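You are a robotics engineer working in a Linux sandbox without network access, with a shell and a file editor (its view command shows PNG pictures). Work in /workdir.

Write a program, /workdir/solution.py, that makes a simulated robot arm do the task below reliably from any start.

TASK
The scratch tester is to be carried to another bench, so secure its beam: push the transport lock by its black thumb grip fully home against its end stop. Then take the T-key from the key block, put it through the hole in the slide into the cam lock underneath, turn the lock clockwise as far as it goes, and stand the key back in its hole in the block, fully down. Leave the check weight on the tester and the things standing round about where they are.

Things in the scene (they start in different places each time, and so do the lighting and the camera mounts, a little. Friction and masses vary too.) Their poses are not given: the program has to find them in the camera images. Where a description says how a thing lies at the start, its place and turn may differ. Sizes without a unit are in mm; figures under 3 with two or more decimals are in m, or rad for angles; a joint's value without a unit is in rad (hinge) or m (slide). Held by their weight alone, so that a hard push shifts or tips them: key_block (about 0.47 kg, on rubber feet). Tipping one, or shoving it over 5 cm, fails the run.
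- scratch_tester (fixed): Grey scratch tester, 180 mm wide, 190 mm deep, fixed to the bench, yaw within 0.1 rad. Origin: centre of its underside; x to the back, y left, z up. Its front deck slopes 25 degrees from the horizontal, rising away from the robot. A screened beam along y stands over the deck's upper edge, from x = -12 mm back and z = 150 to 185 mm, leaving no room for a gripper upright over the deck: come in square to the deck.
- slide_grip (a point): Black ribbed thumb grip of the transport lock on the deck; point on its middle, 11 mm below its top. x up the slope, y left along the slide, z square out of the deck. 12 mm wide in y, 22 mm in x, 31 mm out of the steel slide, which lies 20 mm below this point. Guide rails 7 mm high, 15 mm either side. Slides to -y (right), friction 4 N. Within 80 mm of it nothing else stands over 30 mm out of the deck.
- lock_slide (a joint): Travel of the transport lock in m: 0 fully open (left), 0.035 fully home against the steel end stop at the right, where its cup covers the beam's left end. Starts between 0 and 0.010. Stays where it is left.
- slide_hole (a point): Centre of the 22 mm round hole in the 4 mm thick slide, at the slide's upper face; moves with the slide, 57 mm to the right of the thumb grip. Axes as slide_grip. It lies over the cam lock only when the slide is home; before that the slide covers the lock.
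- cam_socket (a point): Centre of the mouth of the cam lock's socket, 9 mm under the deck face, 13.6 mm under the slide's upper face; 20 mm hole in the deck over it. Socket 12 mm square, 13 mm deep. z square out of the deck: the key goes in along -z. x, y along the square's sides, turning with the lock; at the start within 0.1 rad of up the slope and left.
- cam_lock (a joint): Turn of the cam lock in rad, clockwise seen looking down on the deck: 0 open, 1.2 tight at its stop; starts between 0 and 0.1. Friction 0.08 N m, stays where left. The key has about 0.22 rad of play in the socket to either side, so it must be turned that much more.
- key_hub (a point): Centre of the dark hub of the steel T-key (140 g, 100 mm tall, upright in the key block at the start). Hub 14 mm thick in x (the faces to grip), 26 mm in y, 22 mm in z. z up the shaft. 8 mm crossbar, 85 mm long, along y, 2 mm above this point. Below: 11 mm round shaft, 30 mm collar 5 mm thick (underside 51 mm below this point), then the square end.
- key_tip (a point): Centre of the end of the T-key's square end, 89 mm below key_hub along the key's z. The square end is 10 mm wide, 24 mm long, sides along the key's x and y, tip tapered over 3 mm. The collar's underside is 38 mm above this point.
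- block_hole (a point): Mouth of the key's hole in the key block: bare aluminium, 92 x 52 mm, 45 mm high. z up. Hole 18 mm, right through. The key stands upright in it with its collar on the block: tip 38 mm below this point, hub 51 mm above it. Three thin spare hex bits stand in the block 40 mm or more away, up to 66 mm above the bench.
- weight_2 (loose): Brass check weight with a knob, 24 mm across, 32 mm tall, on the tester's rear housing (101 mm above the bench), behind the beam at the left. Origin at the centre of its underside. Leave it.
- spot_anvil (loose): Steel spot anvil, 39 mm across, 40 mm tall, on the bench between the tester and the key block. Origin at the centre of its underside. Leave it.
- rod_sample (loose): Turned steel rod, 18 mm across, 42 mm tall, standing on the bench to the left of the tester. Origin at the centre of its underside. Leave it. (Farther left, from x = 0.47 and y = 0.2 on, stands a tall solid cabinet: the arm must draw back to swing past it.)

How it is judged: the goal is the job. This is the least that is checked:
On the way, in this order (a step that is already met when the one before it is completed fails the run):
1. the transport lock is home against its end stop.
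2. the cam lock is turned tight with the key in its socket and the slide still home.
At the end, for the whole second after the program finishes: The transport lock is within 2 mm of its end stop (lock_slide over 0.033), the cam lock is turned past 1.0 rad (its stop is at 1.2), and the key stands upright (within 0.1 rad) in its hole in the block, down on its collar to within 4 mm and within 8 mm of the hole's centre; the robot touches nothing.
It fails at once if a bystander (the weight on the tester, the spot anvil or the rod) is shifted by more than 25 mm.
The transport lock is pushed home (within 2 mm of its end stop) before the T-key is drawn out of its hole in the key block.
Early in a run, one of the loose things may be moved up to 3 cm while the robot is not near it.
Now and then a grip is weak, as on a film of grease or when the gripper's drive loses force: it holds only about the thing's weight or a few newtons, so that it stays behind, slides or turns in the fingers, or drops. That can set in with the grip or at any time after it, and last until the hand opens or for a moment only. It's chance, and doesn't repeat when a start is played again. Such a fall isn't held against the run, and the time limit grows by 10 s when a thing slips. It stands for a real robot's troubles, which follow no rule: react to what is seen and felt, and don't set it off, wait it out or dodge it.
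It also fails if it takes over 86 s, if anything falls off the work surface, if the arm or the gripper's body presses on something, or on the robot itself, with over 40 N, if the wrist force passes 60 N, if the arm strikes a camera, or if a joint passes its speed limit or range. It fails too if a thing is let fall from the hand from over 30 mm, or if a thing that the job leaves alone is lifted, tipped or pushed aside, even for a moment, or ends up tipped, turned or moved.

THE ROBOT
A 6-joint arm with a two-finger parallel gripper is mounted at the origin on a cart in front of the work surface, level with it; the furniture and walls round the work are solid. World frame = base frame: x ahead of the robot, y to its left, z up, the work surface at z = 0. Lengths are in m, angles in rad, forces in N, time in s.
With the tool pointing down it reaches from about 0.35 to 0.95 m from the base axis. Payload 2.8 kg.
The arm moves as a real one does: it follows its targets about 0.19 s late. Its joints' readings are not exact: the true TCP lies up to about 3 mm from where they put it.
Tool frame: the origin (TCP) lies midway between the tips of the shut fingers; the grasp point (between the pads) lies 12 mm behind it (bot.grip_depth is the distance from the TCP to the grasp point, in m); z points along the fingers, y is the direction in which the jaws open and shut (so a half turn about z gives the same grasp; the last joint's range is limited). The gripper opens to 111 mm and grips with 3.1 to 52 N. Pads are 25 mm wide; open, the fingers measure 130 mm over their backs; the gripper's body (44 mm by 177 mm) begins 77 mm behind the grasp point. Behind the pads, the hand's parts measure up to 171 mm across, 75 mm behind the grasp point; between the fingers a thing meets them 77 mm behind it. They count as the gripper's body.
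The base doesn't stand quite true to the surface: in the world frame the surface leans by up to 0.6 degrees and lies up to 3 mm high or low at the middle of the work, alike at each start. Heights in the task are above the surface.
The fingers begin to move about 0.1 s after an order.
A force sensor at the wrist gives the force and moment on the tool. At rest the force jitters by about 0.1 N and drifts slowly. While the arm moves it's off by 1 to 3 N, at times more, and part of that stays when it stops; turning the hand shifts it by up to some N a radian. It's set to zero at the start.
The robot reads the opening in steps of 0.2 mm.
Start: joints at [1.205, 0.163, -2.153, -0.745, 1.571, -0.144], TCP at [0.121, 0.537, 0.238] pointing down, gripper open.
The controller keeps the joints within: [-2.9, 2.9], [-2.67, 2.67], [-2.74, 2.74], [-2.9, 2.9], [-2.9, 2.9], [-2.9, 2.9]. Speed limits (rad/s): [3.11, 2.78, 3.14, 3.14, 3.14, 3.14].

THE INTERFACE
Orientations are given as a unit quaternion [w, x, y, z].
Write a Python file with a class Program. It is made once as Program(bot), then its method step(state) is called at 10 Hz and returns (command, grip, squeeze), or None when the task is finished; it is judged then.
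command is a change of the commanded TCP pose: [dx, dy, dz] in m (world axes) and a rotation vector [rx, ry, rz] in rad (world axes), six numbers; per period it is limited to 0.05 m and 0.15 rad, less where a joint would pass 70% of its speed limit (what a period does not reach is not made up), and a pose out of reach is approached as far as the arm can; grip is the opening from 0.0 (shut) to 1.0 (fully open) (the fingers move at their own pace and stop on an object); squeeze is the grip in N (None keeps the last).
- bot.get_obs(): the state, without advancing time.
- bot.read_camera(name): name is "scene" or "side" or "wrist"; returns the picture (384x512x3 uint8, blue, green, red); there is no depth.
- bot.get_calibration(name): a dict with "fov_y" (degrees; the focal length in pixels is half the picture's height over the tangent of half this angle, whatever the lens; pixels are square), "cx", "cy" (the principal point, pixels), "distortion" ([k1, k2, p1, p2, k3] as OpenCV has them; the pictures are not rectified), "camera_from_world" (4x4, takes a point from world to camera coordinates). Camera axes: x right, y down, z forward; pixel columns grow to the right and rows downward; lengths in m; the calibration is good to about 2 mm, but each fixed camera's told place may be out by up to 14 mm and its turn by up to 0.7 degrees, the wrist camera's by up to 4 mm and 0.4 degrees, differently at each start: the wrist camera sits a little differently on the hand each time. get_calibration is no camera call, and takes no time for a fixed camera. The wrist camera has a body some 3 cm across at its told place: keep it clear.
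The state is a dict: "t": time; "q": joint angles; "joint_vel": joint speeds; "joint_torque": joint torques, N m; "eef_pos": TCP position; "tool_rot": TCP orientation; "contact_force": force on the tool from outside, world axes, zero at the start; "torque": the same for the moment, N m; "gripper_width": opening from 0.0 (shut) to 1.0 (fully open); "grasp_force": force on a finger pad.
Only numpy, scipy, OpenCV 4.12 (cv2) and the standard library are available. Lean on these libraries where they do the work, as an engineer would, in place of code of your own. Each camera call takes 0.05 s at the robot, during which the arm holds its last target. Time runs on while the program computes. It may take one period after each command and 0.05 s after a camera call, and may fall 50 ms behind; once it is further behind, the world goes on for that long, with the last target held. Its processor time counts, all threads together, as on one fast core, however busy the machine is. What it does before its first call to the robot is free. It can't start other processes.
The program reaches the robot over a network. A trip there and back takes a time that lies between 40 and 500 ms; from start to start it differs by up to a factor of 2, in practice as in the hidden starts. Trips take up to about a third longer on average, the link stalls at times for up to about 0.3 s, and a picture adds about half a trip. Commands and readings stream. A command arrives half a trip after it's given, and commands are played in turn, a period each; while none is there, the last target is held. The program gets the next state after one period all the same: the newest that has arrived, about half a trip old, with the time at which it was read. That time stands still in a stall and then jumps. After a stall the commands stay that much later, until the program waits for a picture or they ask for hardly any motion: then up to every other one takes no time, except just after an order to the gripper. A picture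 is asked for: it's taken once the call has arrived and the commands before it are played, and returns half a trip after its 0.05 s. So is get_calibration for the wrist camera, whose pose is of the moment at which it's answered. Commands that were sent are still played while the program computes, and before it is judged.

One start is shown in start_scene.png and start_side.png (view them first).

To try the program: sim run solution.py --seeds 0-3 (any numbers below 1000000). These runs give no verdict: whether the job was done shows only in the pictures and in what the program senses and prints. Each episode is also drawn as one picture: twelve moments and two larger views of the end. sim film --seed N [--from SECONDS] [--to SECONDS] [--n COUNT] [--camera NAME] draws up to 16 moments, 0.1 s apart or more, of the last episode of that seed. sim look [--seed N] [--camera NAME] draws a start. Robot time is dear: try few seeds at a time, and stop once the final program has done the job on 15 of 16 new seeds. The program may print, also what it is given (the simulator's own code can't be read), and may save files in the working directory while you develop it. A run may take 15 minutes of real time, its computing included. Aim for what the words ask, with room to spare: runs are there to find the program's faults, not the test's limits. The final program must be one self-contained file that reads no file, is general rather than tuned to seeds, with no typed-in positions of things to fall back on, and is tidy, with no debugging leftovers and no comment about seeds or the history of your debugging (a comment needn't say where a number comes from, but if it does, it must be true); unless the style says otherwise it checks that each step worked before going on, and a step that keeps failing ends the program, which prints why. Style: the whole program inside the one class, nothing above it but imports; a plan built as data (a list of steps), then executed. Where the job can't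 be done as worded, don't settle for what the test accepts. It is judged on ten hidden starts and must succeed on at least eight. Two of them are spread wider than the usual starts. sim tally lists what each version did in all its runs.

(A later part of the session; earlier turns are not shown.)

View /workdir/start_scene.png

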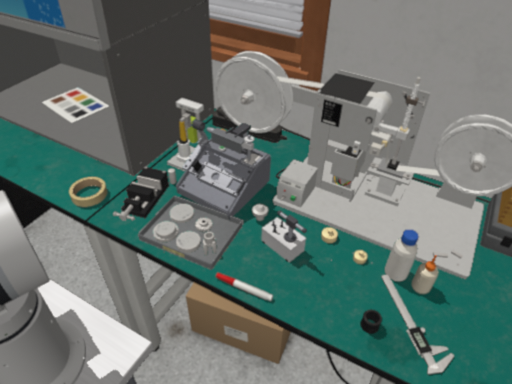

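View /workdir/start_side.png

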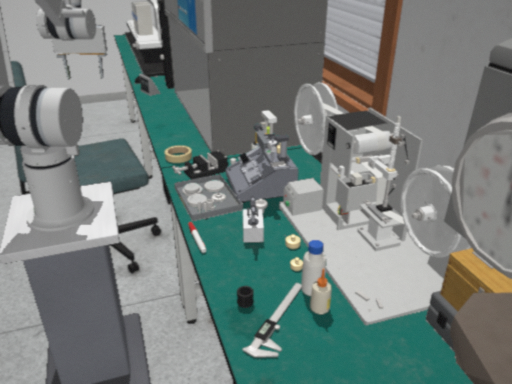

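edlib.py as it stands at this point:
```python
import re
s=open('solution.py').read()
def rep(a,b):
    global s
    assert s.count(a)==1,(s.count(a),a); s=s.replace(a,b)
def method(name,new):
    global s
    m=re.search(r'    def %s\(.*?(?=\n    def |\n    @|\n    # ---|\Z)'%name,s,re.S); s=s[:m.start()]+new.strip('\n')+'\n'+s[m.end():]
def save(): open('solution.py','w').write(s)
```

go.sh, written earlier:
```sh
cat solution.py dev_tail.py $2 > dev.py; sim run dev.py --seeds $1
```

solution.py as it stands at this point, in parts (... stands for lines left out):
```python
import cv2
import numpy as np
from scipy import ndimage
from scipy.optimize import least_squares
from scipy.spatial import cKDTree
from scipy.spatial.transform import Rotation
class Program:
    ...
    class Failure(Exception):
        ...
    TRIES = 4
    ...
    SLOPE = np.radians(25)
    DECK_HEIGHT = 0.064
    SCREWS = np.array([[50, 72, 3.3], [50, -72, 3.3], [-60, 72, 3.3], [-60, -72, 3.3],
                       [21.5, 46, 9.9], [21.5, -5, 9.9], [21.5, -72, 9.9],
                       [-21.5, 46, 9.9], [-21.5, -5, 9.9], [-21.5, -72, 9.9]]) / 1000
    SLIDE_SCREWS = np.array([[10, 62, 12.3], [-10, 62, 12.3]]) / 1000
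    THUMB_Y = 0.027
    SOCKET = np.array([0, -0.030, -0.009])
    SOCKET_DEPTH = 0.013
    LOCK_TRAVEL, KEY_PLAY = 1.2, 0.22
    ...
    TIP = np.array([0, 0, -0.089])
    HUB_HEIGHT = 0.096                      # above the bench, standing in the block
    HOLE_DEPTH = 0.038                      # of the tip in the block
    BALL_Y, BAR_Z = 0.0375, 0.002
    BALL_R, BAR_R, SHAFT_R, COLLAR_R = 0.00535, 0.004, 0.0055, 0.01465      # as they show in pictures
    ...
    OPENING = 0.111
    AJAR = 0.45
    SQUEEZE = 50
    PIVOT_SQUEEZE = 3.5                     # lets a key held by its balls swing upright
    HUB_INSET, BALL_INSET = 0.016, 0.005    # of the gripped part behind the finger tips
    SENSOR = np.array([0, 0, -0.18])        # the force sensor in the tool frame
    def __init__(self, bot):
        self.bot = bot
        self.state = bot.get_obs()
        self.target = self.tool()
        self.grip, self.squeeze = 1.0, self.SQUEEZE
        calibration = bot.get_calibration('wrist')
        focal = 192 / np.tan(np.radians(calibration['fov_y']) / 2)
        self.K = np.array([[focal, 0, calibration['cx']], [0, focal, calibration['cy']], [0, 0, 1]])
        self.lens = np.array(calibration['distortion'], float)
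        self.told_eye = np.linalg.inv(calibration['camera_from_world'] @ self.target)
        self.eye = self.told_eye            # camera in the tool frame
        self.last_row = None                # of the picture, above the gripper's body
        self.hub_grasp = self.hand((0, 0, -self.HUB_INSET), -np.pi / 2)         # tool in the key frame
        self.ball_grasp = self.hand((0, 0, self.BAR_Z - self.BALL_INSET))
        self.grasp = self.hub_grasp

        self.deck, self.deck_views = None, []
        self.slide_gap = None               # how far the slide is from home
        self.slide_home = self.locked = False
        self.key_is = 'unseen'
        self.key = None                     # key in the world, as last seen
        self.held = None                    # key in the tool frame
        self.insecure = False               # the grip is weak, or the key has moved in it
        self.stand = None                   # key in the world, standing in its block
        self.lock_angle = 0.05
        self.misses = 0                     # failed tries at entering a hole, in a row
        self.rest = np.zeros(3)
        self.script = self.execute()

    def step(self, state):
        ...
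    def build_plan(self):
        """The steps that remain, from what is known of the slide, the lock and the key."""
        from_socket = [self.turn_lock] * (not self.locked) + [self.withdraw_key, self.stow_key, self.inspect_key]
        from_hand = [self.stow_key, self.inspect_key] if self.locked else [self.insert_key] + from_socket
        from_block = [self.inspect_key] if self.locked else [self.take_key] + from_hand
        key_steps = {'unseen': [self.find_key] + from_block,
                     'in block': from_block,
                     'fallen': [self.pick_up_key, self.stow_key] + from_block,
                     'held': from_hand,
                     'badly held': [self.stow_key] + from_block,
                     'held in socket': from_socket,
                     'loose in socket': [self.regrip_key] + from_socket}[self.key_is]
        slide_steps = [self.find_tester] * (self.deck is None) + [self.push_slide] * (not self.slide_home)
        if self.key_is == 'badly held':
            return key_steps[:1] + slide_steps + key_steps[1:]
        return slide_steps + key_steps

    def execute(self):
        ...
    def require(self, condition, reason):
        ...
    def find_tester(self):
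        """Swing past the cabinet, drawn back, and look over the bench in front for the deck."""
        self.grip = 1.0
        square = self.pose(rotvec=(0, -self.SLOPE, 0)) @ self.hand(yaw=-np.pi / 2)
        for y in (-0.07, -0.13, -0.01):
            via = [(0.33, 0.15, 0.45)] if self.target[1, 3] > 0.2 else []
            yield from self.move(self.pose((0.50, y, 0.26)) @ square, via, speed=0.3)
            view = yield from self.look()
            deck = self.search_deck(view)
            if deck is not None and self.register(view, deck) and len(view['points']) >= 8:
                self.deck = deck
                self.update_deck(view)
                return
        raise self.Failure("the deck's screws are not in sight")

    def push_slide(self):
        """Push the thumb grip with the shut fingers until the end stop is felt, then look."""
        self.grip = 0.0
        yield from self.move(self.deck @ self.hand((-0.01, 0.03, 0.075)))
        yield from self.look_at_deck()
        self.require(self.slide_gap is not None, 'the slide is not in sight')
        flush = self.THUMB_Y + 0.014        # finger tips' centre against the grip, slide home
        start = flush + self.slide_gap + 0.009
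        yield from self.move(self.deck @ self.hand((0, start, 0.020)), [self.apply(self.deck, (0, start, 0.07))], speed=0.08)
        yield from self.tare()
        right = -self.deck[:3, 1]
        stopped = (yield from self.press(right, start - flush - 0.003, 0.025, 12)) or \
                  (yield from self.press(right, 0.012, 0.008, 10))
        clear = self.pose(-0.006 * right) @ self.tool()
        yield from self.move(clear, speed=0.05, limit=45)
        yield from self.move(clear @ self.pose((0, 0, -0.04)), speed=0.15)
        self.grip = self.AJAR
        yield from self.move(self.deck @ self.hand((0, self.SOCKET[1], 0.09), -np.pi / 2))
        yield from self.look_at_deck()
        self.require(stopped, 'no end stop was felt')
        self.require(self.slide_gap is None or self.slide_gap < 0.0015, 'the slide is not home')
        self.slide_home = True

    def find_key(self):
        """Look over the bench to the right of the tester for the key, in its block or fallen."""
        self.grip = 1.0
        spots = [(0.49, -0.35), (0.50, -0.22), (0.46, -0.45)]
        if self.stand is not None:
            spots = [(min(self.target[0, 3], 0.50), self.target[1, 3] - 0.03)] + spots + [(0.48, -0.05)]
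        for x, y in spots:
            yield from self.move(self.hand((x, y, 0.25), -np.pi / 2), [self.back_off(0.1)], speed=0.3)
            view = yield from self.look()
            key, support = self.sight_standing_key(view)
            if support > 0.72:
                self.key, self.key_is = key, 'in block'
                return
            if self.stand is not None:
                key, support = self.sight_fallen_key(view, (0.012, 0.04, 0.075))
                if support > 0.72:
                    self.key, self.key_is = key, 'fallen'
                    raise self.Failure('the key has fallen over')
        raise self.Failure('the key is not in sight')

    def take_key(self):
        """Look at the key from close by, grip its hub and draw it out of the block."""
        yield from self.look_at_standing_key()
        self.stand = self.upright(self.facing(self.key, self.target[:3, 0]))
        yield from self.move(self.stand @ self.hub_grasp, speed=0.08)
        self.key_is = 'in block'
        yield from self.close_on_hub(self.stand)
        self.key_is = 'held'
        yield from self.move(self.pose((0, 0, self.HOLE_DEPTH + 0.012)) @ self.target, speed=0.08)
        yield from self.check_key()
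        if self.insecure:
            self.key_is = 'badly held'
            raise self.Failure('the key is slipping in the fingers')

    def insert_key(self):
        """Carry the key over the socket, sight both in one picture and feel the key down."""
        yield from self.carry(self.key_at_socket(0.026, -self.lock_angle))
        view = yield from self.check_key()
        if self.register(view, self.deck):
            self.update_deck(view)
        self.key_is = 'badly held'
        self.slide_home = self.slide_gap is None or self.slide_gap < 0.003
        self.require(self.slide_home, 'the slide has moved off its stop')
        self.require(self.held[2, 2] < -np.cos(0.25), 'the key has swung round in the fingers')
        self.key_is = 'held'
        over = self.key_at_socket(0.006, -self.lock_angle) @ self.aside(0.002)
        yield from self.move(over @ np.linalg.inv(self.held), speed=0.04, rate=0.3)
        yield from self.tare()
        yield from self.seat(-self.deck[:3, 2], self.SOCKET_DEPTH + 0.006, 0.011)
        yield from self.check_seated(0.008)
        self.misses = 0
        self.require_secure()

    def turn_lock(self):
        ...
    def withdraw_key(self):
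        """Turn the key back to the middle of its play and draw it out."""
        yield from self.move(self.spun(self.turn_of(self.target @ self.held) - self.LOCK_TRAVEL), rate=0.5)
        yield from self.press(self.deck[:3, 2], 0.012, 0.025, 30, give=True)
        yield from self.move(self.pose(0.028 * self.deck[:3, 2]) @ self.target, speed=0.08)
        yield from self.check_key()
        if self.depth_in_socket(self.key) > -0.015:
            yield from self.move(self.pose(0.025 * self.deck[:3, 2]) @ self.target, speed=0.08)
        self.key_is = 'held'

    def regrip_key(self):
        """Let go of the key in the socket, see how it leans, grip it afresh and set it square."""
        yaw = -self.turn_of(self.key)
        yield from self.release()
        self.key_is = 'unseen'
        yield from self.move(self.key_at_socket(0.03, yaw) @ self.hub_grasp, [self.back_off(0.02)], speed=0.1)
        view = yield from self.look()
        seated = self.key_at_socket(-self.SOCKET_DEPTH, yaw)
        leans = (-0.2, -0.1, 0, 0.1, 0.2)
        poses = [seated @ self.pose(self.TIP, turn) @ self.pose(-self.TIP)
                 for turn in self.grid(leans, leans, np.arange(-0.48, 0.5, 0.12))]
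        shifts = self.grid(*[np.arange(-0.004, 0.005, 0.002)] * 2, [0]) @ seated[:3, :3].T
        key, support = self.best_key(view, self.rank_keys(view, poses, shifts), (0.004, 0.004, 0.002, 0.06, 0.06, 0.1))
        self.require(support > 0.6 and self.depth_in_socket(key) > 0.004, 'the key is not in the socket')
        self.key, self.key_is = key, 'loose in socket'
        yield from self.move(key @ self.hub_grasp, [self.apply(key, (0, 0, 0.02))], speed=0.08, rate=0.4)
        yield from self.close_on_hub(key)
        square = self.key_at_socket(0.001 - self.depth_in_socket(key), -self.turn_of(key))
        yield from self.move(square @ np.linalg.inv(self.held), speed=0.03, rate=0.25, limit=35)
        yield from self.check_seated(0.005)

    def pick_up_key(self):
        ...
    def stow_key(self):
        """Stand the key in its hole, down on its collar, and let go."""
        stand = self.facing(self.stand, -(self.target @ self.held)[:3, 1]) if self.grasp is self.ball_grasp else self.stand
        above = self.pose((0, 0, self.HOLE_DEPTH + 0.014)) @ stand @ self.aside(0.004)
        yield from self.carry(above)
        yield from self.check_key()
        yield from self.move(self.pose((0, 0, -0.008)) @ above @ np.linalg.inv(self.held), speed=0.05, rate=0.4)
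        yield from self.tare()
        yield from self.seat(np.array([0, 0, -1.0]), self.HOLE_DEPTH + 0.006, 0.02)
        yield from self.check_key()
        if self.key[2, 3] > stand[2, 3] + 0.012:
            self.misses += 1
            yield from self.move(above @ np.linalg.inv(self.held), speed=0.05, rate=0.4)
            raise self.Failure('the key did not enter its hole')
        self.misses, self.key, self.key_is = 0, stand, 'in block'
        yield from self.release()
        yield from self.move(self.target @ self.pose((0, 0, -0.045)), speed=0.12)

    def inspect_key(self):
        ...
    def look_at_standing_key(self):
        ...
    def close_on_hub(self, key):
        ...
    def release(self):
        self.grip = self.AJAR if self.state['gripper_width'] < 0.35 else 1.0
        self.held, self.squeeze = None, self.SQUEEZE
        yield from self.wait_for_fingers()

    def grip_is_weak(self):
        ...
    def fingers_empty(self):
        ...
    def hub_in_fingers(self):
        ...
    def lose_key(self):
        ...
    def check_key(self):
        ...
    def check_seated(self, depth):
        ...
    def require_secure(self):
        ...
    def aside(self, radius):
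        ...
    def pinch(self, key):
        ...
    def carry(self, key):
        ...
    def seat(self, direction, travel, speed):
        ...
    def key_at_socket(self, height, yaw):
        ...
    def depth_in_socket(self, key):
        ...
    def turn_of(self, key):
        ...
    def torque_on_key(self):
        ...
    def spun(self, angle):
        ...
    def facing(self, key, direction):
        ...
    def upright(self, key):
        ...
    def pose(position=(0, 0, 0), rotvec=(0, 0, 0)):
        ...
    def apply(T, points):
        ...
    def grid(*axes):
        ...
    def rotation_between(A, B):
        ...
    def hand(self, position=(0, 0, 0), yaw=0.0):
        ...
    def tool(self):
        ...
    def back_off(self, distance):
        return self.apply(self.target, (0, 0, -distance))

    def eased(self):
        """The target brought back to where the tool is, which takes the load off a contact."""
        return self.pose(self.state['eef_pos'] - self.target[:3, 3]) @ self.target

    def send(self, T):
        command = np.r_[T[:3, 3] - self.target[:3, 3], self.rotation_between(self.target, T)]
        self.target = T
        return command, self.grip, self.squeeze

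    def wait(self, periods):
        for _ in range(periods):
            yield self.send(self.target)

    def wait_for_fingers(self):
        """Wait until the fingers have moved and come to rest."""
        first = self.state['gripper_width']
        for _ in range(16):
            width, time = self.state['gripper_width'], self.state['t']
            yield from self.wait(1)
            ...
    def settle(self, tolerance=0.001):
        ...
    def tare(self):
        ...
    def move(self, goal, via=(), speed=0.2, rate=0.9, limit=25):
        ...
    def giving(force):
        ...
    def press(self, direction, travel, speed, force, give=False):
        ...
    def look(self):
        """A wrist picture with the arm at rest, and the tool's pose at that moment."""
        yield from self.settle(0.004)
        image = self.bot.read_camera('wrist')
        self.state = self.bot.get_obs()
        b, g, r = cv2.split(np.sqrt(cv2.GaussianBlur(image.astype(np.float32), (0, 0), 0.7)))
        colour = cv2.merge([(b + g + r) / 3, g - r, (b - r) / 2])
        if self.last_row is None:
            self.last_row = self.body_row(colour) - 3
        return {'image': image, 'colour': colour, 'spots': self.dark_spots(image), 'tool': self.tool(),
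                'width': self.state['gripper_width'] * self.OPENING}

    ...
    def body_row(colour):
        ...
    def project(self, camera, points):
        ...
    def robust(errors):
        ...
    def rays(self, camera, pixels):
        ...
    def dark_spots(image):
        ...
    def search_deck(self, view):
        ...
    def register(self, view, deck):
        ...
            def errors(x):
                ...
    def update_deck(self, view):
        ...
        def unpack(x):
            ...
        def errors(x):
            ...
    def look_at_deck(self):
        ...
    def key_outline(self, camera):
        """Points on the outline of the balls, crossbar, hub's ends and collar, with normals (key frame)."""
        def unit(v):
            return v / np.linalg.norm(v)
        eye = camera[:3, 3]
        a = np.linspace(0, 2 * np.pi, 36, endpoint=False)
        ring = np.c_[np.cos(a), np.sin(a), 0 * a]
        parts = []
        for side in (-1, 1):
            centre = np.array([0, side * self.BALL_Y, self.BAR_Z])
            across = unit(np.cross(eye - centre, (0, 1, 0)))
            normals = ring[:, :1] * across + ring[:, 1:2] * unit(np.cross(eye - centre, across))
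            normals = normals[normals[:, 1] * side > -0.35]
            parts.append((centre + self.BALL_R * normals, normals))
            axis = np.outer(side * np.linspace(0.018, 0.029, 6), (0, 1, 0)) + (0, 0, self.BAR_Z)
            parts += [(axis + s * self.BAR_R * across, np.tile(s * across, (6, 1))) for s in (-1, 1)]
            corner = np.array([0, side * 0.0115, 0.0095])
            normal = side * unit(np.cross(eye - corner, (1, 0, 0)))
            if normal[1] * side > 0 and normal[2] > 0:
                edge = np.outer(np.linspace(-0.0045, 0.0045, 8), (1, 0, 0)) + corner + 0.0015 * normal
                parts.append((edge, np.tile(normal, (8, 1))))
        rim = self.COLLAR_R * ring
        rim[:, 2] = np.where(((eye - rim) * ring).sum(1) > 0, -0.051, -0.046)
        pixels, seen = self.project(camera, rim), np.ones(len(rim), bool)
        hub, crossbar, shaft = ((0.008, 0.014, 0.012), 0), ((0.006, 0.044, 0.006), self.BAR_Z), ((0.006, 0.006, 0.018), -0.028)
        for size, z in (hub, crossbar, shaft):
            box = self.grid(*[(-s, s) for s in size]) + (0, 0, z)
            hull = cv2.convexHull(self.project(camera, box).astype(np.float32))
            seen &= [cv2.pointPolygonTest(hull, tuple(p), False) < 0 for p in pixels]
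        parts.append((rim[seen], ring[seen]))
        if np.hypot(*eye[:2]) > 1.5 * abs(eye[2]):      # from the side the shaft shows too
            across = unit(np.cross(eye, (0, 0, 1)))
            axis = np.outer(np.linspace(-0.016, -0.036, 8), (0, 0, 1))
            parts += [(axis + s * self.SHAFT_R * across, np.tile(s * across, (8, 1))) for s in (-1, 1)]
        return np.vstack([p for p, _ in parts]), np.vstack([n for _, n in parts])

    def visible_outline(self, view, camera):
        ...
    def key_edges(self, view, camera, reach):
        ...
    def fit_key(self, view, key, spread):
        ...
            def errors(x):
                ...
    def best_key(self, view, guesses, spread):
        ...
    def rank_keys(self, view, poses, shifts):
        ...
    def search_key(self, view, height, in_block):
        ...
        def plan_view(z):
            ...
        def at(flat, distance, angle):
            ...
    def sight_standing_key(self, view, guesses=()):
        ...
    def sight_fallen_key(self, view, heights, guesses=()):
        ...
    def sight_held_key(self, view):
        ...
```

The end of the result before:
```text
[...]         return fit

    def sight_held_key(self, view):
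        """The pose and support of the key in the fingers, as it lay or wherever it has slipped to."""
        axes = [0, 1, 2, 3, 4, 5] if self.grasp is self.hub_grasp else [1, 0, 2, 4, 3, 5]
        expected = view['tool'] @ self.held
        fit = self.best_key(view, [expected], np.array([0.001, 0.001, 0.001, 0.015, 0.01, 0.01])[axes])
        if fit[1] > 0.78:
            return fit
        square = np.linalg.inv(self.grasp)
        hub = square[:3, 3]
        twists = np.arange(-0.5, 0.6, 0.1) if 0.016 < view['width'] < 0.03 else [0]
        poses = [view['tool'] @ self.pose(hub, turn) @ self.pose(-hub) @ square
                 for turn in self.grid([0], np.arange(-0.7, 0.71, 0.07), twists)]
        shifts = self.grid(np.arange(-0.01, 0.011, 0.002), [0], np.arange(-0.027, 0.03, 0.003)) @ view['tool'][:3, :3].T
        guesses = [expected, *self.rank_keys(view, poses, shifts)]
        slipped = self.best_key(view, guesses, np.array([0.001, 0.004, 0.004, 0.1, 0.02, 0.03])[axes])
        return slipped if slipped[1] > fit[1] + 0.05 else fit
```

```bash
cd /workdir; cat > ed7.py <<'E'
from edlib import *
import edlib
rep("self.state['gripper_width'] < 0.35 else 1.0","self.state['gripper_width'] < 0.6 else 1.0")
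rep("""        self.grip = 1.0
        spots =""","""        self.grip = self.AJAR
        spots =""")
rep("""speed=0.3)
            view = yield from self.look()
            key, support = self.sight_standing_key(view)""","""speed=0.3)
            self.grip = 1.0
            view = yield from self.look()
            key, support = self.sight_standing_key(view)""")
rep("""        self.key_is = 'held'
        yield from self.move(self.pose((0, 0, self.HOLE_DEPTH + 0.012)) @ self.target, speed=0.08)
        yield from self.check_key()
        if self.insecure:
            self.key_is = 'badly held'
            raise self.Failure('the key is slipping in the fingers')
""","""        self.key_is = 'badly held'
        yield from self.move(self.pose((0, 0, self.HOLE_DEPTH + 0.012)) @ self.target, speed=0.08)
        yield from self.check_key()
        self.require(not self.insecure, 'the key is slipping in the fingers')
        self.key_is = 'held'
""")
rep("""        if self.depth_in_socket(self.key) > -0.015:
            yield from self.move(self.pose(0.025 * self.deck[:3, 2]) @ self.target, speed=0.08)
        self.key_is = 'held'
""","""        self.key_is = 'badly held over socket'
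        self.require(not self.insecure, 'the key is slipping in the fingers')
        self.key_is = 'held'
""")
rep("""                     'held in socket': from_socket,
""","""                     'badly held over socket': [self.insert_key] + from_socket,
                     'held in socket': from_socket,
""")
rep("""        stand = self.facing(self.stand, -(self.target @ self.held)[:3, 1]) if self.grasp is self.ball_grasp else self.stand
        above = self.pose((0, 0, self.HOLE_DEPTH + 0.014)) @ stand @""","""        above = self.pose((0, 0, self.HOLE_DEPTH + 0.014)) @ self.stand @""")
rep("> stand[2, 3] + 0.012","> self.stand[2, 3] + 0.012")
rep("= 0, stand, 'in block'","= 0, self.stand, 'in block'")
method('send','''
    def send(self, T):
        """The command that takes the target to T, or as far toward it as one period allows."""
        shift, turn = T[:3, 3] - self.target[:3, 3], self.rotation_between(self.target, T)
        command = np.r_[shift, turn] / max(1, np.linalg.norm(shift) / 0.048, np.linalg.norm(turn) / 0.145)
        position = self.target[:3, 3] + command[:3]
        self.target = self.pose(rotvec=command[3:]) @ self.target
        self.target[:3, 3] = position
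        return command, self.grip, self.squeeze
''')
rep("""        self.state = self.bot.get_obs()
        b, g""","""        self.state = self.bot.get_obs()
        at_rest = np.abs(self.state['joint_vel']).max() < 0.01
        if self.held is None and at_rest and np.linalg.norm(self.state['eef_pos'] - self.target[:3, 3]) > 0.005:
            self.target = self.tool()       # the controller has cut a command short
        b, g""")
rep("        self.key_is = 'unseen'\n        self.key = None ","        self.key_is = 'unseen'              # one of the states listed in build_plan\n        self.key = None ")
rep("self.rest = np.zeros(3)\n","self.rest = np.zeros(3)             # the force reading of the free hand\n")
rep("self.lock_angle = 0.05\n","self.lock_angle = 0.05              # best estimate; it starts between 0 and 0.1\n")
rep("Points on the outline of the balls, crossbar, hub's ends and collar, with normals (key frame).","Points on the key's outline as a camera sees it, and their normals, in the key frame.")
save()
E
python3 ed7.py
cat > x_stay.py <<'E'

_Dev=Program
class Program(_Dev):
    done=(); weak=False
    def step(s,st):
        r=super().step(st)
        if r is None: return r
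        if int(s.tag)%2==0 or True:
          z=st['eef_pos'][2]
          if 'a' not in s.done and s.key_is=='badly held':
            if z<s.stand[2,3]+.012: return r[0],.16,r[2]
            s.done+=('a',)
        return r
    def check_key(s):
        v=yield from super().check_key()
        if s.locked and s.depth_in_socket(s.key)<-.015 and 'b' not in s.done: s.done+=('b',); s.weak=True
        if s.weak: s.insecure=True
        return v
    def release(s):
        s.weak=False; yield from super().release()
E
cat > x_stay2.py <<'E'

_Dev=Program
class Program(_Dev):
    done=False
    def step(s,st):
        r=super().step(st)
        if r is None: return r
        if not s.done and s.locked and s.held is not None:
            d=s.depth_in_socket(s.tool()@s.held)
            if -.018<d<.010: return r[0],.16,r[2]
            if d<=-.018: s.done=True
        return r
E
sh go.sh 12 x_stay.py; sh go.sh 13 x_stay2.py
```

```text
seed 12: ran (69.18 s, 0.99 s of it while the program computed)
  peaks (forces smoothed over 0.04 s; joint_speed as a share of its limit): {'wrist_N': 28.99, 'joint_speed': 0.5}
  printed:
       deck n 10 gap 26.2 [587.26  -39.016  63.62 ] eye [-0. -0. -0.]
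    4.2 s: find tester: done
       deck n 10 gap 26.4 [586.178 -37.159  65.01 ] eye [-1.376 -0.291  0.016]
       deck n 8 gap 0.1 [586.475 -37.094  64.92 ] eye [-0.829 -0.135  0.409]
    14.1 s: push slide: done
       standing pic 3 [ 443.7 -299.8   94.8] sup 0.95
    16.3 s: find key: done
       standing pic 4 [ 443.7 -301.    98.3] sup 0.97
       !! grasp force 21.1 0.0 17.0
    22.3 s: take key: the key has left the fingers
       standing pic 6 [ 443.1 -300.7   96.7] sup 0.90
    23.9 s: find key: done
       standing pic 7 [ 442.6 -300.2   97.4] sup 0.94
       held pic 8 hub [  0.    0.5 -16.3] tip [-0.  -0.4 72.7] sup 1.00 gf 50 depth -54.9 turn 1.95
    29.6 s: take key: done
       held pic 9 hub [  0.2   0.5 -16.6] tip [ 0.1 -0.5 72.4] sup 0.99 gf 50 depth -26.9 turn 0.05
       deck n 9 gap -0.1 [586.357 -37.39   65.786] eye [-0.399 -0.048 -0.976]
       held pic 10 hub [  0.9   0.4 -18.3] tip [-0.3 -0.6 70.7] sup 0.91 gf 50 depth 13.2 turn 0.05
    37.5 s: insert key: done
       held pic 11 hub [  0.6   0.3 -17.9] tip [ 1.1 -1.  71. ] sup 0.96 gf 50 depth 11.3 turn 1.68
    42.1 s: turn lock: done
       held pic 12 hub [  0.6   0.3 -17.9] tip [ 0.5 -0.3 71.1] sup 0.94 gf 50 depth -28.2 turn 1.20
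    44.8 s: withdraw key: the key is slipping in the fingers
       held pic 13 hub [  0.6   0.3 -17.8] tip [ 0.4 -0.3 71.2] sup 0.95 gf 50 depth -26.1 turn 1.20
       deck n 7 gap None [586.821 -37.404  64.925] eye [-0.451  0.144  0.187]
       held pic 14 hub [  0.7   0.4 -16.8] tip [ 0.5  0.1 72.2] sup 0.88 gf 50 depth 13.5 turn 1.20
    49.8 s: insert key: the key is slipping in the fingers
       held pic 16 hub [  0.6   0.4 -16.1] tip [ 0.1  0.4 72.9] sup 0.90 gf 50 depth 10.8 turn 1.23
    56.6 s: regrip key: done
       held pic 17 hub [  0.6   0.5 -16. ] tip [ 0.3  0.3 73. ] sup 0.96 gf 50 depth -29.8 turn 1.20
    58.4 s: withdraw key: done
       held pic 18 hub [  0.5   0.5 -15.9] tip [ 0.3 -0.1 73.1] sup 1.00 gf 50 depth -57.8 turn 1.94
       held pic 19 hub [  0.7   0.5 -16.2] tip [-0.2 -0.  72.8] sup 0.96 gf 50 depth -10.5 turn 1.94
    67.0 s: stow key: done
       standing pic 20 [ 444.1 -301.6   98.8] sup 0.98
    67.8 s: inspect key: done
    The beam is secured and the key is back in its block.
    tag 41772 deck [ 0.587 -0.037  0.065] stand (array([ 0.443, -0.3  ,  0.097]), np.float64(-0.48))
seed 12 drawn, picture: /workdir/pics/film_19_12.png
1 run
seed 13: ran (56.82 s, 0.63 s of it while the program computed)
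  peaks (forces smoothed over 0.04 s; joint_speed as a share of its limit): {'wrist_N': 27.36, 'joint_speed': 0.47}
  printed:
       deck n 10 gap 28.6 [615.05  -55.521  61.369] eye [-0.    -0.001 -0.   ]
    4.0 s: find tester: done
       deck n 10 gap 29.1 [616.781 -53.701  64.5  ] eye [-0.804 -1.81  -0.016]
       deck n 8 gap -0.0 [617.586 -53.366  64.431] eye [ 0.965 -1.801  0.69 ]
    13.8 s: push slide: done
       standing pic 3 [ 424.1 -388.9   94.2] sup 0.96
    15.9 s: find key: done
       standing pic 4 [ 425.  -388.5   97.6] sup 1.00
       held pic 5 hub [  0.1   0.4 -16.1] tip [ 0.2 -0.1 72.9] sup 1.00 gf 50 depth -76.6 turn 1.45
    21.8 s: take key: done
       held pic 6 hub [  0.3   0.4 -16.4] tip [ 0.5 -0.3 72.6] sup 1.00 gf 50 depth -27.1 turn 0.05
       deck n 9 gap -0.0 [617.632 -53.427  64.397] eye [ 1.066 -1.697  0.667]
       held pic 7 hub [  0.5   0.5 -16.7] tip [-0.3 -0.3 72.3] sup 0.99 gf 50 depth 13.3 turn 0.05
    29.5 s: insert key: done
       held pic 8 hub [  0.3   0.5 -16.2] tip [ 0.7 -0.3 72.8] sup 0.94 gf 50 depth 11.6 turn 1.70
    34.0 s: turn lock: done
       !! grasp force 35.8 0.0 15.0
    36.7 s: withdraw key: the key has left the fingers
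       held pic 11 hub [  0.7   0.5 -16.6] tip [-1.8  0.5 72.4] sup 0.94 gf 50 depth 11.5 turn 1.25
    43.9 s: regrip key: done
       held pic 12 hub [  0.6   0.5 -16.4] tip [-2.3  0.6 72.6] sup 0.96 gf 50 depth -29.2 turn 1.20
    45.7 s: withdraw key: done
       held pic 13 hub [  0.6   0.4 -16.5] tip [-2.3  0.6 72.4] sup 0.98 gf 50 depth -79.4 turn 1.45
       held pic 14 hub [  0.9   0.5 -16.7] tip [-2.7  0.5 72.2] sup 0.94 gf 50 depth -31.2 turn 1.45
    54.6 s: stow key: done
       standing pic 15 [ 425.7 -389.2   97.7] sup 0.95
    55.5 s: inspect key: done
    The beam is secured and the key is back in its block.
    tag 41929 deck [ 0.618 -0.053  0.064] stand (array([ 0.425, -0.389,  0.098]), np.float64(0.08))
seed 13 drawn, picture: /workdir/pics/film_20_13.png
1 run
```

```bash
cd /workdir; python3 -m pyflakes solution.py 2>&1 | head; sed -n 285,470p solution.py; sim run solution.py --seeds 100-103
```

```text
        offset = self.apply(np.linalg.inv(self.tool()), key[:3, 3]) * (1, 0, 1)
        self.grip, self.squeeze = 0.0, self.PIVOT_SQUEEZE
        yield from self.wait_for_fingers()
        if self.state['gripper_width'] * self.OPENING < 0.07:
            yield from self.release()
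            yield from self.move(self.target @ self.pose((0, 0, -0.06)), speed=0.08)
            raise self.Failure('the fingers did not close on the balls')
        self.grasp, self.held, self.key_is = self.ball_grasp, np.linalg.inv(self.ball_grasp), 'badly held'
        self.held[:3, 3] = offset
        x, y, z = self.back_off(0.1)
        yield from self.move(self.hand((x, y, max(z, 0.16)), np.arctan2(pinch[1, 0], pinch[0, 0])), [(x, y, z)], speed=0.08)
        yield from self.settle()
        self.squeeze = 15
        yield from self.check_key()

    def stow_key(self):
        """Stand the key in its hole, down on its collar, and let go."""
        above = self.pose((0, 0, self.HOLE_DEPTH + 0.014)) @ self.stand @ self.aside(0.004)
        yield from self.carry(above)
        yield from self.check_key()
        yield from self.move(self.pose((0, 0, -0.008)) @ above @ np.linalg.inv(self.held), speed=0.05, rate=0.4)
        yield from self.tare()
        yield from self.seat(np.array([0, 0, -1.0]), self.HOLE_DEPTH + 0.006, 0.02)
        yield from self.check_key()
        if self.key[2, 3] > self.stand[2, 3] + 0.012:
            self.misses += 1
            yield from self.move(above @ np.linalg.inv(self.held), speed=0.05, rate=0.4)
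            raise self.Failure('the key did not enter its hole')
        self.misses, self.key, self.key_is = 0, self.stand, 'in block'
        yield from self.release()
        yield from self.move(self.target @ self.pose((0, 0, -0.045)), speed=0.12)

    def inspect_key(self):
        """See, with the hand clear of it, that the key stands upright and as low as at first."""
        yield from self.look_at_standing_key()
        self.require(abs(self.key[2, 3] - self.stand[2, 3]) < 0.0035, 'the key is not down in its hole')
        self.key_is = 'in block'

    # ------------------------------------------------------ handling the key

    def look_at_standing_key(self):
        self.grip, self.key_is = self.AJAR, 'unseen'
        key = self.upright(self.facing(self.key, (0, -1, 0)))
        yield from self.move(self.pose((0, 0, 0.045)) @ key @ self.hub_grasp)
        self.key, support = self.sight_standing_key((yield from self.look()), [key])
        self.require(support > 0.7, 'the key is not standing where it should')

    def close_on_hub(self, key):
        """Grip the key that is at the given pose; the pads centre it and turn it square to them."""
        yield from self.tare()
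        offset = self.apply(np.linalg.inv(self.tool()), key[:3, 3]) * (1, 0, 1)
        self.grip, self.squeeze = 0.0, self.SQUEEZE
        yield from self.wait_for_fingers()
        if not self.hub_in_fingers() or self.grip_is_weak():
            yield from self.release()
            raise self.Failure('the fingers have no firm hold of the hub')
        self.grasp, self.held = self.hub_grasp, np.linalg.inv(self.hub_grasp)
        self.held[:3, 3] = offset

    def release(self):
        self.grip = self.AJAR if self.state['gripper_width'] < 0.6 else 1.0
        self.held, self.squeeze = None, self.SQUEEZE
        yield from self.wait_for_fingers()

    def grip_is_weak(self):
        return self.state['grasp_force'] < 0.85 * self.squeeze

    def fingers_empty(self):
        return self.state['gripper_width'] * self.OPENING < 0.006

    def hub_in_fingers(self):
        return 0.012 < self.state['gripper_width'] * self.OPENING < 0.016

    def lose_key(self):
        """Note that the key has left the fingers, and where to look for it first."""
        tip = self.apply(self.tool() @ self.held, self.TIP)
        at_socket = np.linalg.norm(tip - self.apply(self.deck, self.SOCKET)) < 0.04
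        self.held, self.key_is = None, 'loose in socket' if at_socket else 'unseen'
        raise self.Failure('the key has left the fingers')

    def check_key(self):
        """Look at how the key lies in the hand; fail if it is gone."""
        view = yield from self.look()
        key, support = (None, 0) if self.fingers_empty() else self.sight_held_key(view)
        if support < 0.5:
            if self.fingers_empty():
                self.lose_key()
            key = view['tool'] @ self.held
        self.key, self.held = key, np.linalg.inv(view['tool']) @ key
        slip = self.grasp @ self.held
        self.insecure = (support < 0.5 or self.grip_is_weak() or np.linalg.norm(slip[:3, 3]) > 0.007
                         or np.linalg.norm(self.rotation_between(np.eye(4), slip)) > 0.12)
        return view

    def check_seated(self, depth):
        """See that the key is at least `depth` into the socket; if not, lift it clear and fail."""
        yield from self.check_key()
        if self.depth_in_socket(self.key) < depth:
            self.misses, self.key_is = self.misses + 1, 'held'
            yield from self.move(self.pose(0.028 * self.deck[:3, 2]) @ self.target, speed=0.06)
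            raise self.Failure('the key is not down in the socket')
        self.key_is = 'held in socket'

    def require_secure(self):
        if self.insecure:
            self.key_is = 'loose in socket'
            raise self.Failure('the key is slipping in the fingers')

    def aside(self, radius):
        """A sideways shift of the aim, in a new direction after each miss."""
        angle = 2.1 * self.misses
        return self.pose(radius * min(self.misses, 1) * np.array([np.cos(angle), np.sin(angle), 0]))

    def pinch(self, key):
        """The tool at the balls of a fallen key, coming in square to the bench or to the deck."""
        x, y, _ = self.apply(np.linalg.inv(self.deck), key[:3, 3])
        up = self.deck[:3, 2] if x > -0.07 and abs(y) < 0.09 else np.array([0, 0, 1.0])
        jaws = key[:3, 1] * np.sign(key[:3, 1] @ (-1, -1, 0))
        if abs(up @ jaws) < 0.15:           # too small a tilt to be sure of
            jaws = jaws - up * (up @ jaws)
            jaws /= np.linalg.norm(jaws)
        down = jaws * (up @ jaws) - up
        down /= np.linalg.norm(down)
        T = self.pose(self.apply(key, (0, 0, self.BAR_Z)) + self.BALL_INSET * down)
        T[:3, :3] = np.c_[np.cross(jaws, down), jaws, down]
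        return T

    def carry(self, key):
        """Take the key to a pose, in an arc over the things on the bench."""
        goal = key @ np.linalg.inv(self.held)
        far = np.linalg.norm(goal[:2, 3] - self.target[:2, 3]) > 0.06
        via = [self.back_off(0.07), self.apply(goal, (0, 0, -0.07))] if far else []
        yield from self.move(goal, via, speed=0.18)

    def seat(self, direction, travel, speed):
        """Lower the key onto a seat expected after `travel`, slowly at the last, and ease off."""
        if not (yield from self.press(direction, travel - 0.003, speed, 6, give=True)):
            yield from self.press(direction, 0.009, 0.005, 4, give=True)
        yield self.send(self.pose(-0.0005 * direction) @ self.eased())

    def key_at_socket(self, height, yaw):
        """The key square to the deck, its tip `height` above the socket's mouth."""
        return self.deck @ self.pose(self.SOCKET - self.TIP + (0, 0, height), (0, 0, yaw + np.pi / 2))

    def depth_in_socket(self, key):
        return self.SOCKET[2] - self.apply(np.linalg.inv(self.deck) @ key, self.TIP)[2]

    def turn_of(self, key):
        """How far the crossbar is turned clockwise from up the slope."""
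        bar = -self.deck[:3, :3].T @ key[:3, 1]
        return -np.arctan2(bar[1], bar[0])

    def torque_on_key(self):
        """The torque that resists a clockwise turn, about the key's own axis."""
        tool = self.tool()
        arm = self.apply(tool, self.SENSOR) - self.apply(tool @ self.held, self.TIP)
        return (self.state['torque'] + np.cross(arm, self.state['contact_force'])) @ self.deck[:3, 2]

    def spun(self, angle):
        """The target turned about the deck's normal through the key's tip."""
        tip = self.apply(self.target @ self.held, self.TIP)
        return self.pose(tip, angle * self.deck[:3, 2]) @ self.pose(-tip) @ self.target

    def facing(self, key, direction):
        """Of the key's two like poses, the one whose grasp has the camera toward `direction`."""
        return key if key[:3, 1] @ direction < 0 else key @ self.pose(rotvec=(0, 0, np.pi))

    def upright(self, key):
        return self.pose(key[:3, 3], (0, 0, np.arctan2(key[1, 0], key[0, 0])))

    # ---------------------------------------------------------------- motion

    @staticmethod
    def pose(position=(0, 0, 0), rotvec=(0, 0, 0)):
        T = np.eye(4)
        T[:3, :3] = Rotation.from_rotvec(rotvec).as_matrix()
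        T[:3, 3] = position
        return T

    @staticmethod
    def apply(T, points):
        return np.asarray(points) @ T[:3, :3].T + T[:3, 3]

    @staticmethod
    def grid(*axes):
        return np.stack(np.meshgrid(*axes), -1).reshape(-1, len(axes))
seed 100: ran (48.03 s, 0.47 s of it while the program computed)
  peaks (forces smoothed over 0.04 s; joint_speed as a share of its limit): {'wrist_N': 21.73, 'joint_speed': 0.48}
  printed:
    4.0 s: find tester: done
    14.1 s: push slide: done
    16.3 s: find key: done
    22.0 s: take key: done
    29.7 s: insert key: done
    34.5 s: turn lock: done
    37.2 s: withdraw key: done
    46.0 s: stow key: done
    46.7 s: inspect key: done
    The beam is secured and the key is back in its block.
seed 101: ran (46.82 s, 0.4 s of it while the program computed)
  peaks (forces smoothed over 0.04 s; joint_speed as a share of its limit): {'wrist_N': 18.02, 'joint_speed': 0.48}
  printed:
    4.0 s: find tester: done
    14.0 s: push slide: done
    16.0 s: find key: done
    21.9 s: take key: done
    28.8 s: insert key: done
    33.6 s: turn lock: done
    36.5 s: withdraw key: done
    44.8 s: stow key: done
    45.5 s: inspect key: done
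    The beam is secured and the key is back in its block.
seed 102: ran (47.99 s, 0.5 s of it while the program computed)
  peaks (forces smoothed over 0.04 s; joint_speed as a share of its limit): {'wrist_N': 16.43, 'joint_speed': 0.49}
  printed:
    4.0 s: find tester: done
    14.6 s: push slide: done
    16.8 s: find key: done
    22.5 s: take key: done
    29.9 s: insert key: done
    34.4 s: turn lock: done
    37.1 s: withdraw key: done
    45.8 s: stow key: done
    46.6 s: inspect key: done
    The beam is secured and the key is back in its block.
seed 103: ran (48.16 s, 0.49 s of it while the program computed)
  peaks (forces smoothed over 0.04 s; joint_speed as a share of its limit): {'wrist_N': 19.45, 'joint_speed': 0.52}
  printed:
    4.0 s: find tester: done
    14.2 s: push slide: done
    16.3 s: find key: done
    22.2 s: take key: done
    29.6 s: insert key: done
    34.2 s: turn lock: done
    36.9 s: withdraw key: done
    46.1 s: stow key: done
    46.8 s: inspect key: done
    The beam is secured and the key is back in its block.
seed 100 drawn, picture: /workdir/pics/film_24_100.png
seed 101 drawn, picture: /workdir/pics/film_24_101.png
seed 102 drawn, picture: /workdir/pics/film_24_102.png
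seed 103 drawn, picture: /workdir/pics/film_24_103.png
4 run
```

View /workdir/pics/film_24_100.png

```bash
cd /workdir; sim run solution.py --seeds 104-109 | grep -v ': done$'
```

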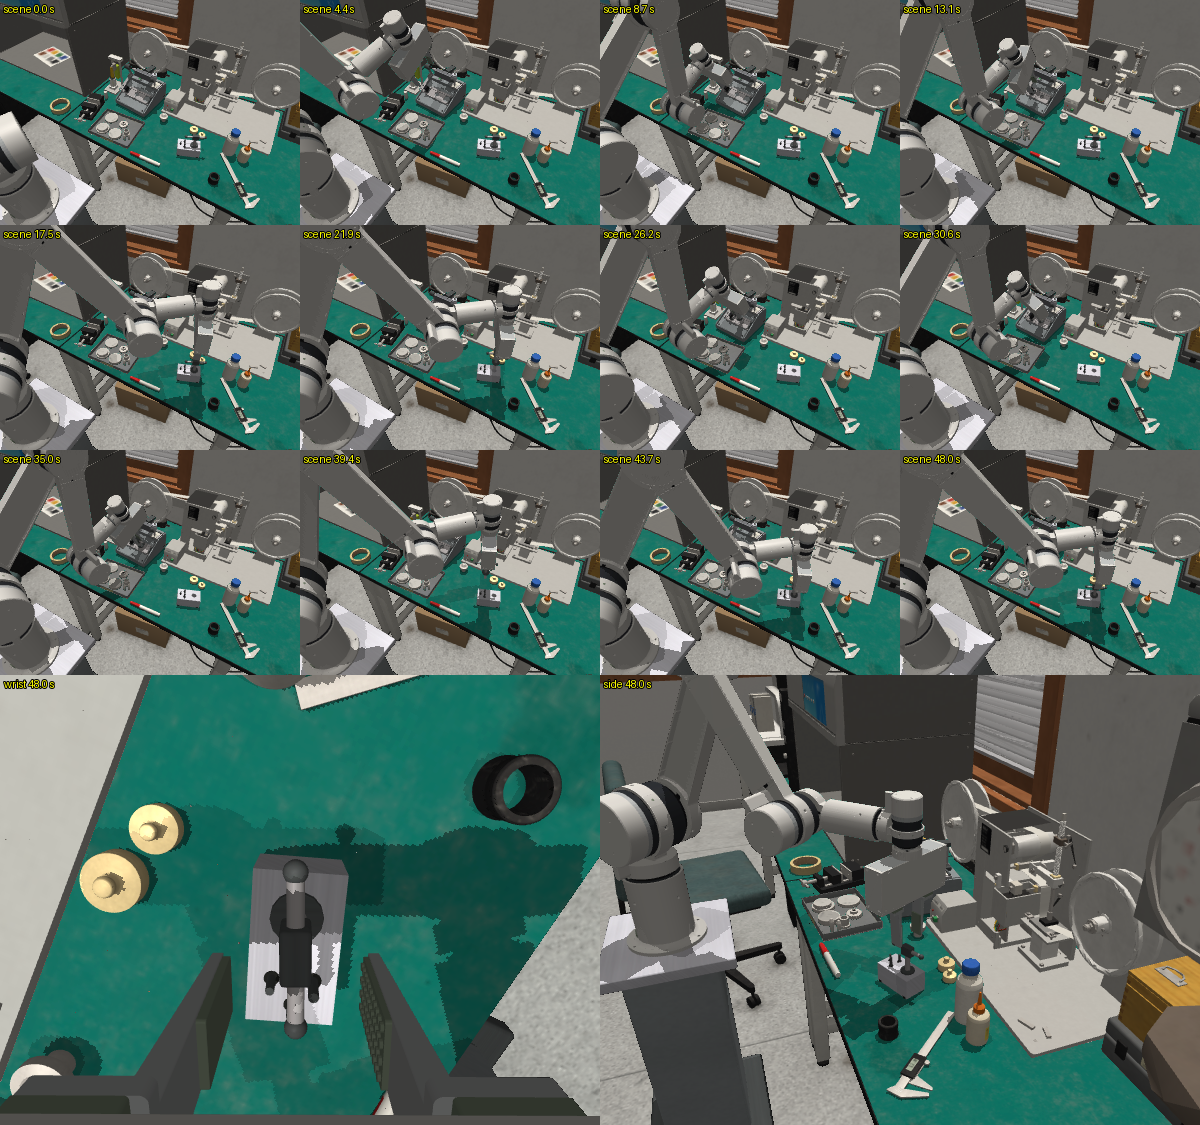

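```text
seed 104: ran (61.35 s, 0.78 s of it while the program computed)
  peaks (forces smoothed over 0.04 s; joint_speed as a share of its limit): {'wrist_N': 22.49, 'joint_speed': 0.48}
  printed:
    21.7 s: take key: the key has left the fingers
    28.4 s: take key: the key has left the fingers
    The beam is secured and the key is back in its block.
seed 105: ran (52.4 s, 0.37 s of it while the program computed)
  peaks (forces smoothed over 0.04 s; joint_speed as a share of its limit): {'wrist_N': 27.08, 'joint_speed': 0.47}
  printed:
    11.5 s: push slide: the hand met something on its way
    The beam is secured and the key is back in its block.
seed 106: ran (57.24 s, 0.35 s of it while the program computed)
  peaks (forces smoothed over 0.04 s; joint_speed as a share of its limit): {'wrist_N': 20.75, 'joint_speed': 0.48}
  printed:
    21.9 s: take key: the key is slipping in the fingers
    The beam is secured and the key is back in its block.
seed 107: ran (48.41 s, 0.37 s of it while the program computed)
  peaks (forces smoothed over 0.04 s; joint_speed as a share of its limit): {'wrist_N': 21.29, 'joint_speed': 0.47}
  printed:
    The beam is secured and the key is back in its block.
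seed 108: ran (53.89 s, 0.57 s of it while the program computed)
  peaks (forces smoothed over 0.04 s; joint_speed as a share of its limit): {'wrist_N': 20.69, 'joint_speed': 0.47}
  printed:
    29.1 s: insert key: the key is not down in the socket
    The beam is secured and the key is back in its block.
seed 109: ran (48.83 s, 0.33 s of it while the program computed)
  peaks (forces smoothed over 0.04 s; joint_speed as a share of its limit): {'wrist_N': 18.51, 'joint_speed': 0.49}
  printed:
    The beam is secured and the key is back in its block.
seed 104 drawn, picture: /workdir/pics/film_30_104.png
seed 105 drawn, picture: /workdir/pics/film_30_105.png
seed 106 drawn, picture: /workdir/pics/film_30_106.png
seed 107 drawn, picture: /workdir/pics/film_30_107.png
seed 108 drawn, picture: /workdir/pics/film_30_108.png
seed 109 drawn, picture: /workdir/pics/film_30_109.png
6 run
```

```bash
cd /workdir; sim film --seed 104 --from 19.5 --to 29 --n 16 --camera wrist; sim film --seed 108 --from 22 --to 34 --n 12 --camera wrist
```

```text
picture: /workdir/pics/part_1_104.png
picture: /workdir/pics/part_2_108.png
```

View /workdir/pics/part_1_104.png

View /workdir/pics/part_2_108.png

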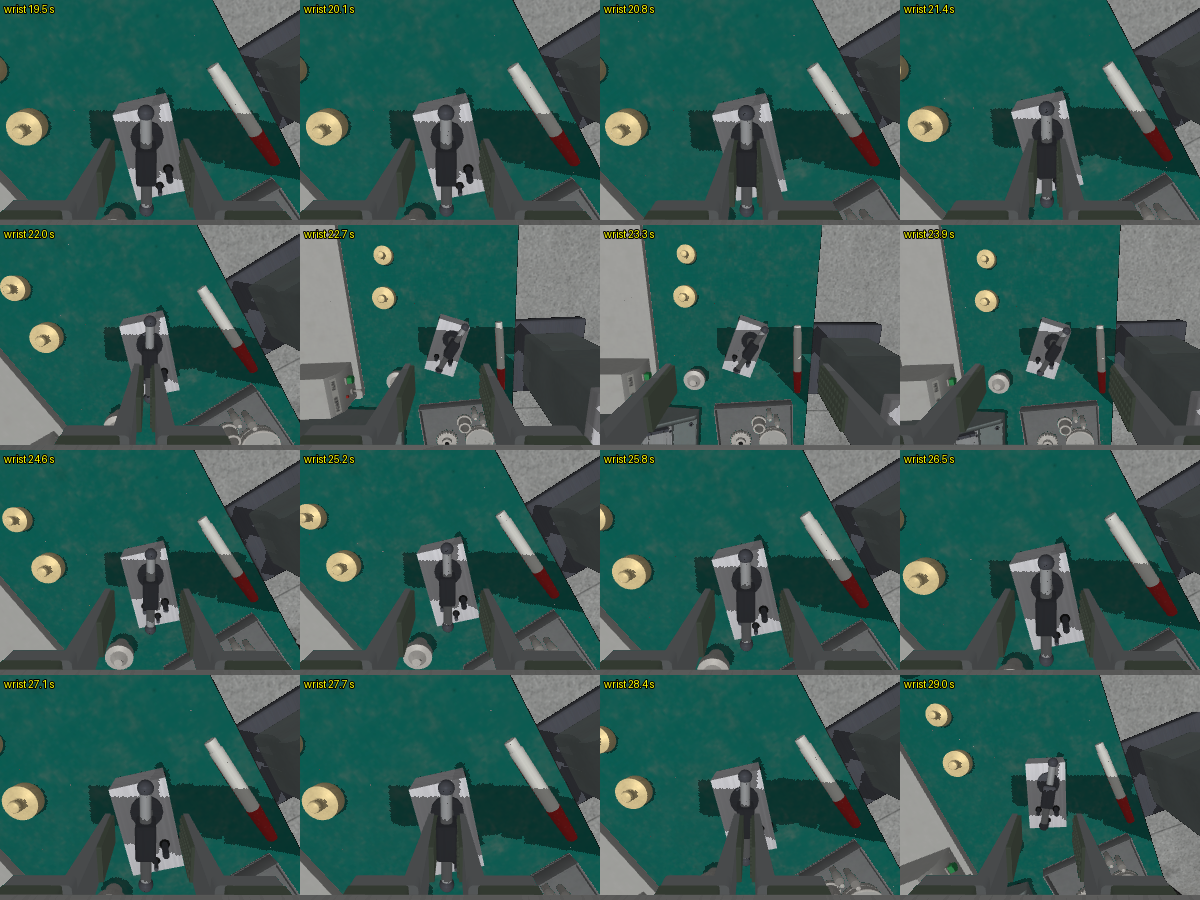

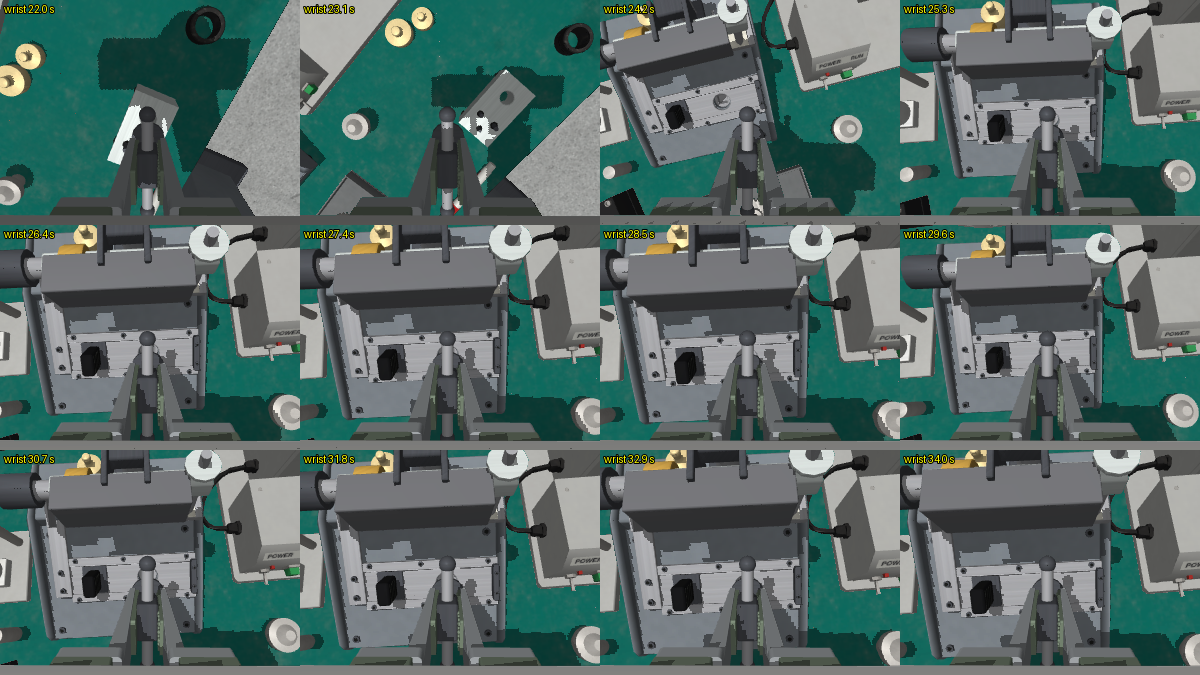

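```bash
cd /workdir; cat > ed8.py <<'E'
from edlib import *
rep("clear @ self.pose((0, 0, -0.04)), speed=0.15)","clear @ self.pose((0, 0, -0.04)), speed=0.15, limit=45)")
rep("TRIES = 4","TRIES = 5")
rep("""        key, support = (None, 0) if self.fingers_empty() else self.sight_held_key(view)
        if support < 0.5:
            if self.fingers_empty():
                self.lose_key()
            key = view['tool'] @ self.held
""","""        if self.fingers_empty():
            self.lose_key()
        key, support = self.sight_held_key(view)
        if support < 0.5:
            key = view['tool'] @ self.held
""")
save()
E
python3 ed8.py; sh go.sh 108
```

```text
seed 108: ran (48.3 s, 0.45 s of it while the program computed)
  peaks (forces smoothed over 0.04 s; joint_speed as a share of its limit): {'wrist_N': 16.77, 'joint_speed': 0.47}
  printed:
       deck n 10 gap 25.5 [622.058 -42.254  59.63 ] eye [ 0.    -0.001  0.   ]
    4.0 s: find tester: done
       deck n 10 gap 26.1 [621.12  -43.614  60.777] eye [ 1.621  0.362 -0.009]
       deck n 8 gap -0.0 [621.675 -43.211  60.909] eye [3.147 0.09  0.497]
    13.9 s: push slide: done
       standing pic 3 [ 412.  -403.    92.1] sup 0.99
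    16.1 s: find key: done
       standing pic 4 [ 412.6 -402.4   93.6] sup 0.95
       held pic 5 hub [  0.2   0.5 -16.1] tip [-0.3  0.1 72.9] sup 0.96 gf 50 depth -85.0 turn 1.16
    21.9 s: take key: done
       held pic 6 hub [  0.3   0.4 -16.4] tip [ 0.4 -0.1 72.6] sup 0.91 gf 50 depth -27.3 turn 0.05
       deck n 9 gap -0.0 [621.712 -43.199  60.887] eye [3.141 0.038 0.432]
       held pic 7 hub [  0.6   0.4 -16.7] tip [-0.  -0.2 72.2] sup 0.89 gf 50 depth 13.3 turn 0.05
    29.7 s: insert key: done
       held pic 8 hub [  0.1   0.5 -16. ] tip [ 1.1 -1.2 72.9] sup 0.83 gf 50 depth 11.8 turn 1.72
    34.5 s: turn lock: done
       held pic 9 hub [  0.2   0.6 -16.3] tip [ 0.2 -0.3 72.7] sup 0.92 gf 50 depth -28.0 turn 1.20
    37.4 s: withdraw key: done
       held pic 10 hub [  0.3   0.5 -16.4] tip [-0.2 -0.1 72.6] sup 0.95 gf 50 depth -88.0 turn 1.16
       held pic 11 hub [  0.2   0.5 -16. ] tip [-0.4 -0.2 73. ] sup 0.94 gf 50 depth -39.3 turn 1.15
    46.3 s: stow key: done
       standing pic 12 [ 413.8 -402.6   93.7] sup 0.93
    47.0 s: inspect key: done
    The beam is secured and the key is back in its block.
    tag 41030 deck [ 0.622 -0.043  0.061] stand (array([ 0.413, -0.402,  0.094]), np.float64(0.42))
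seed 108 drawn, picture: /workdir/pics/film_31_108.png
1 run
```

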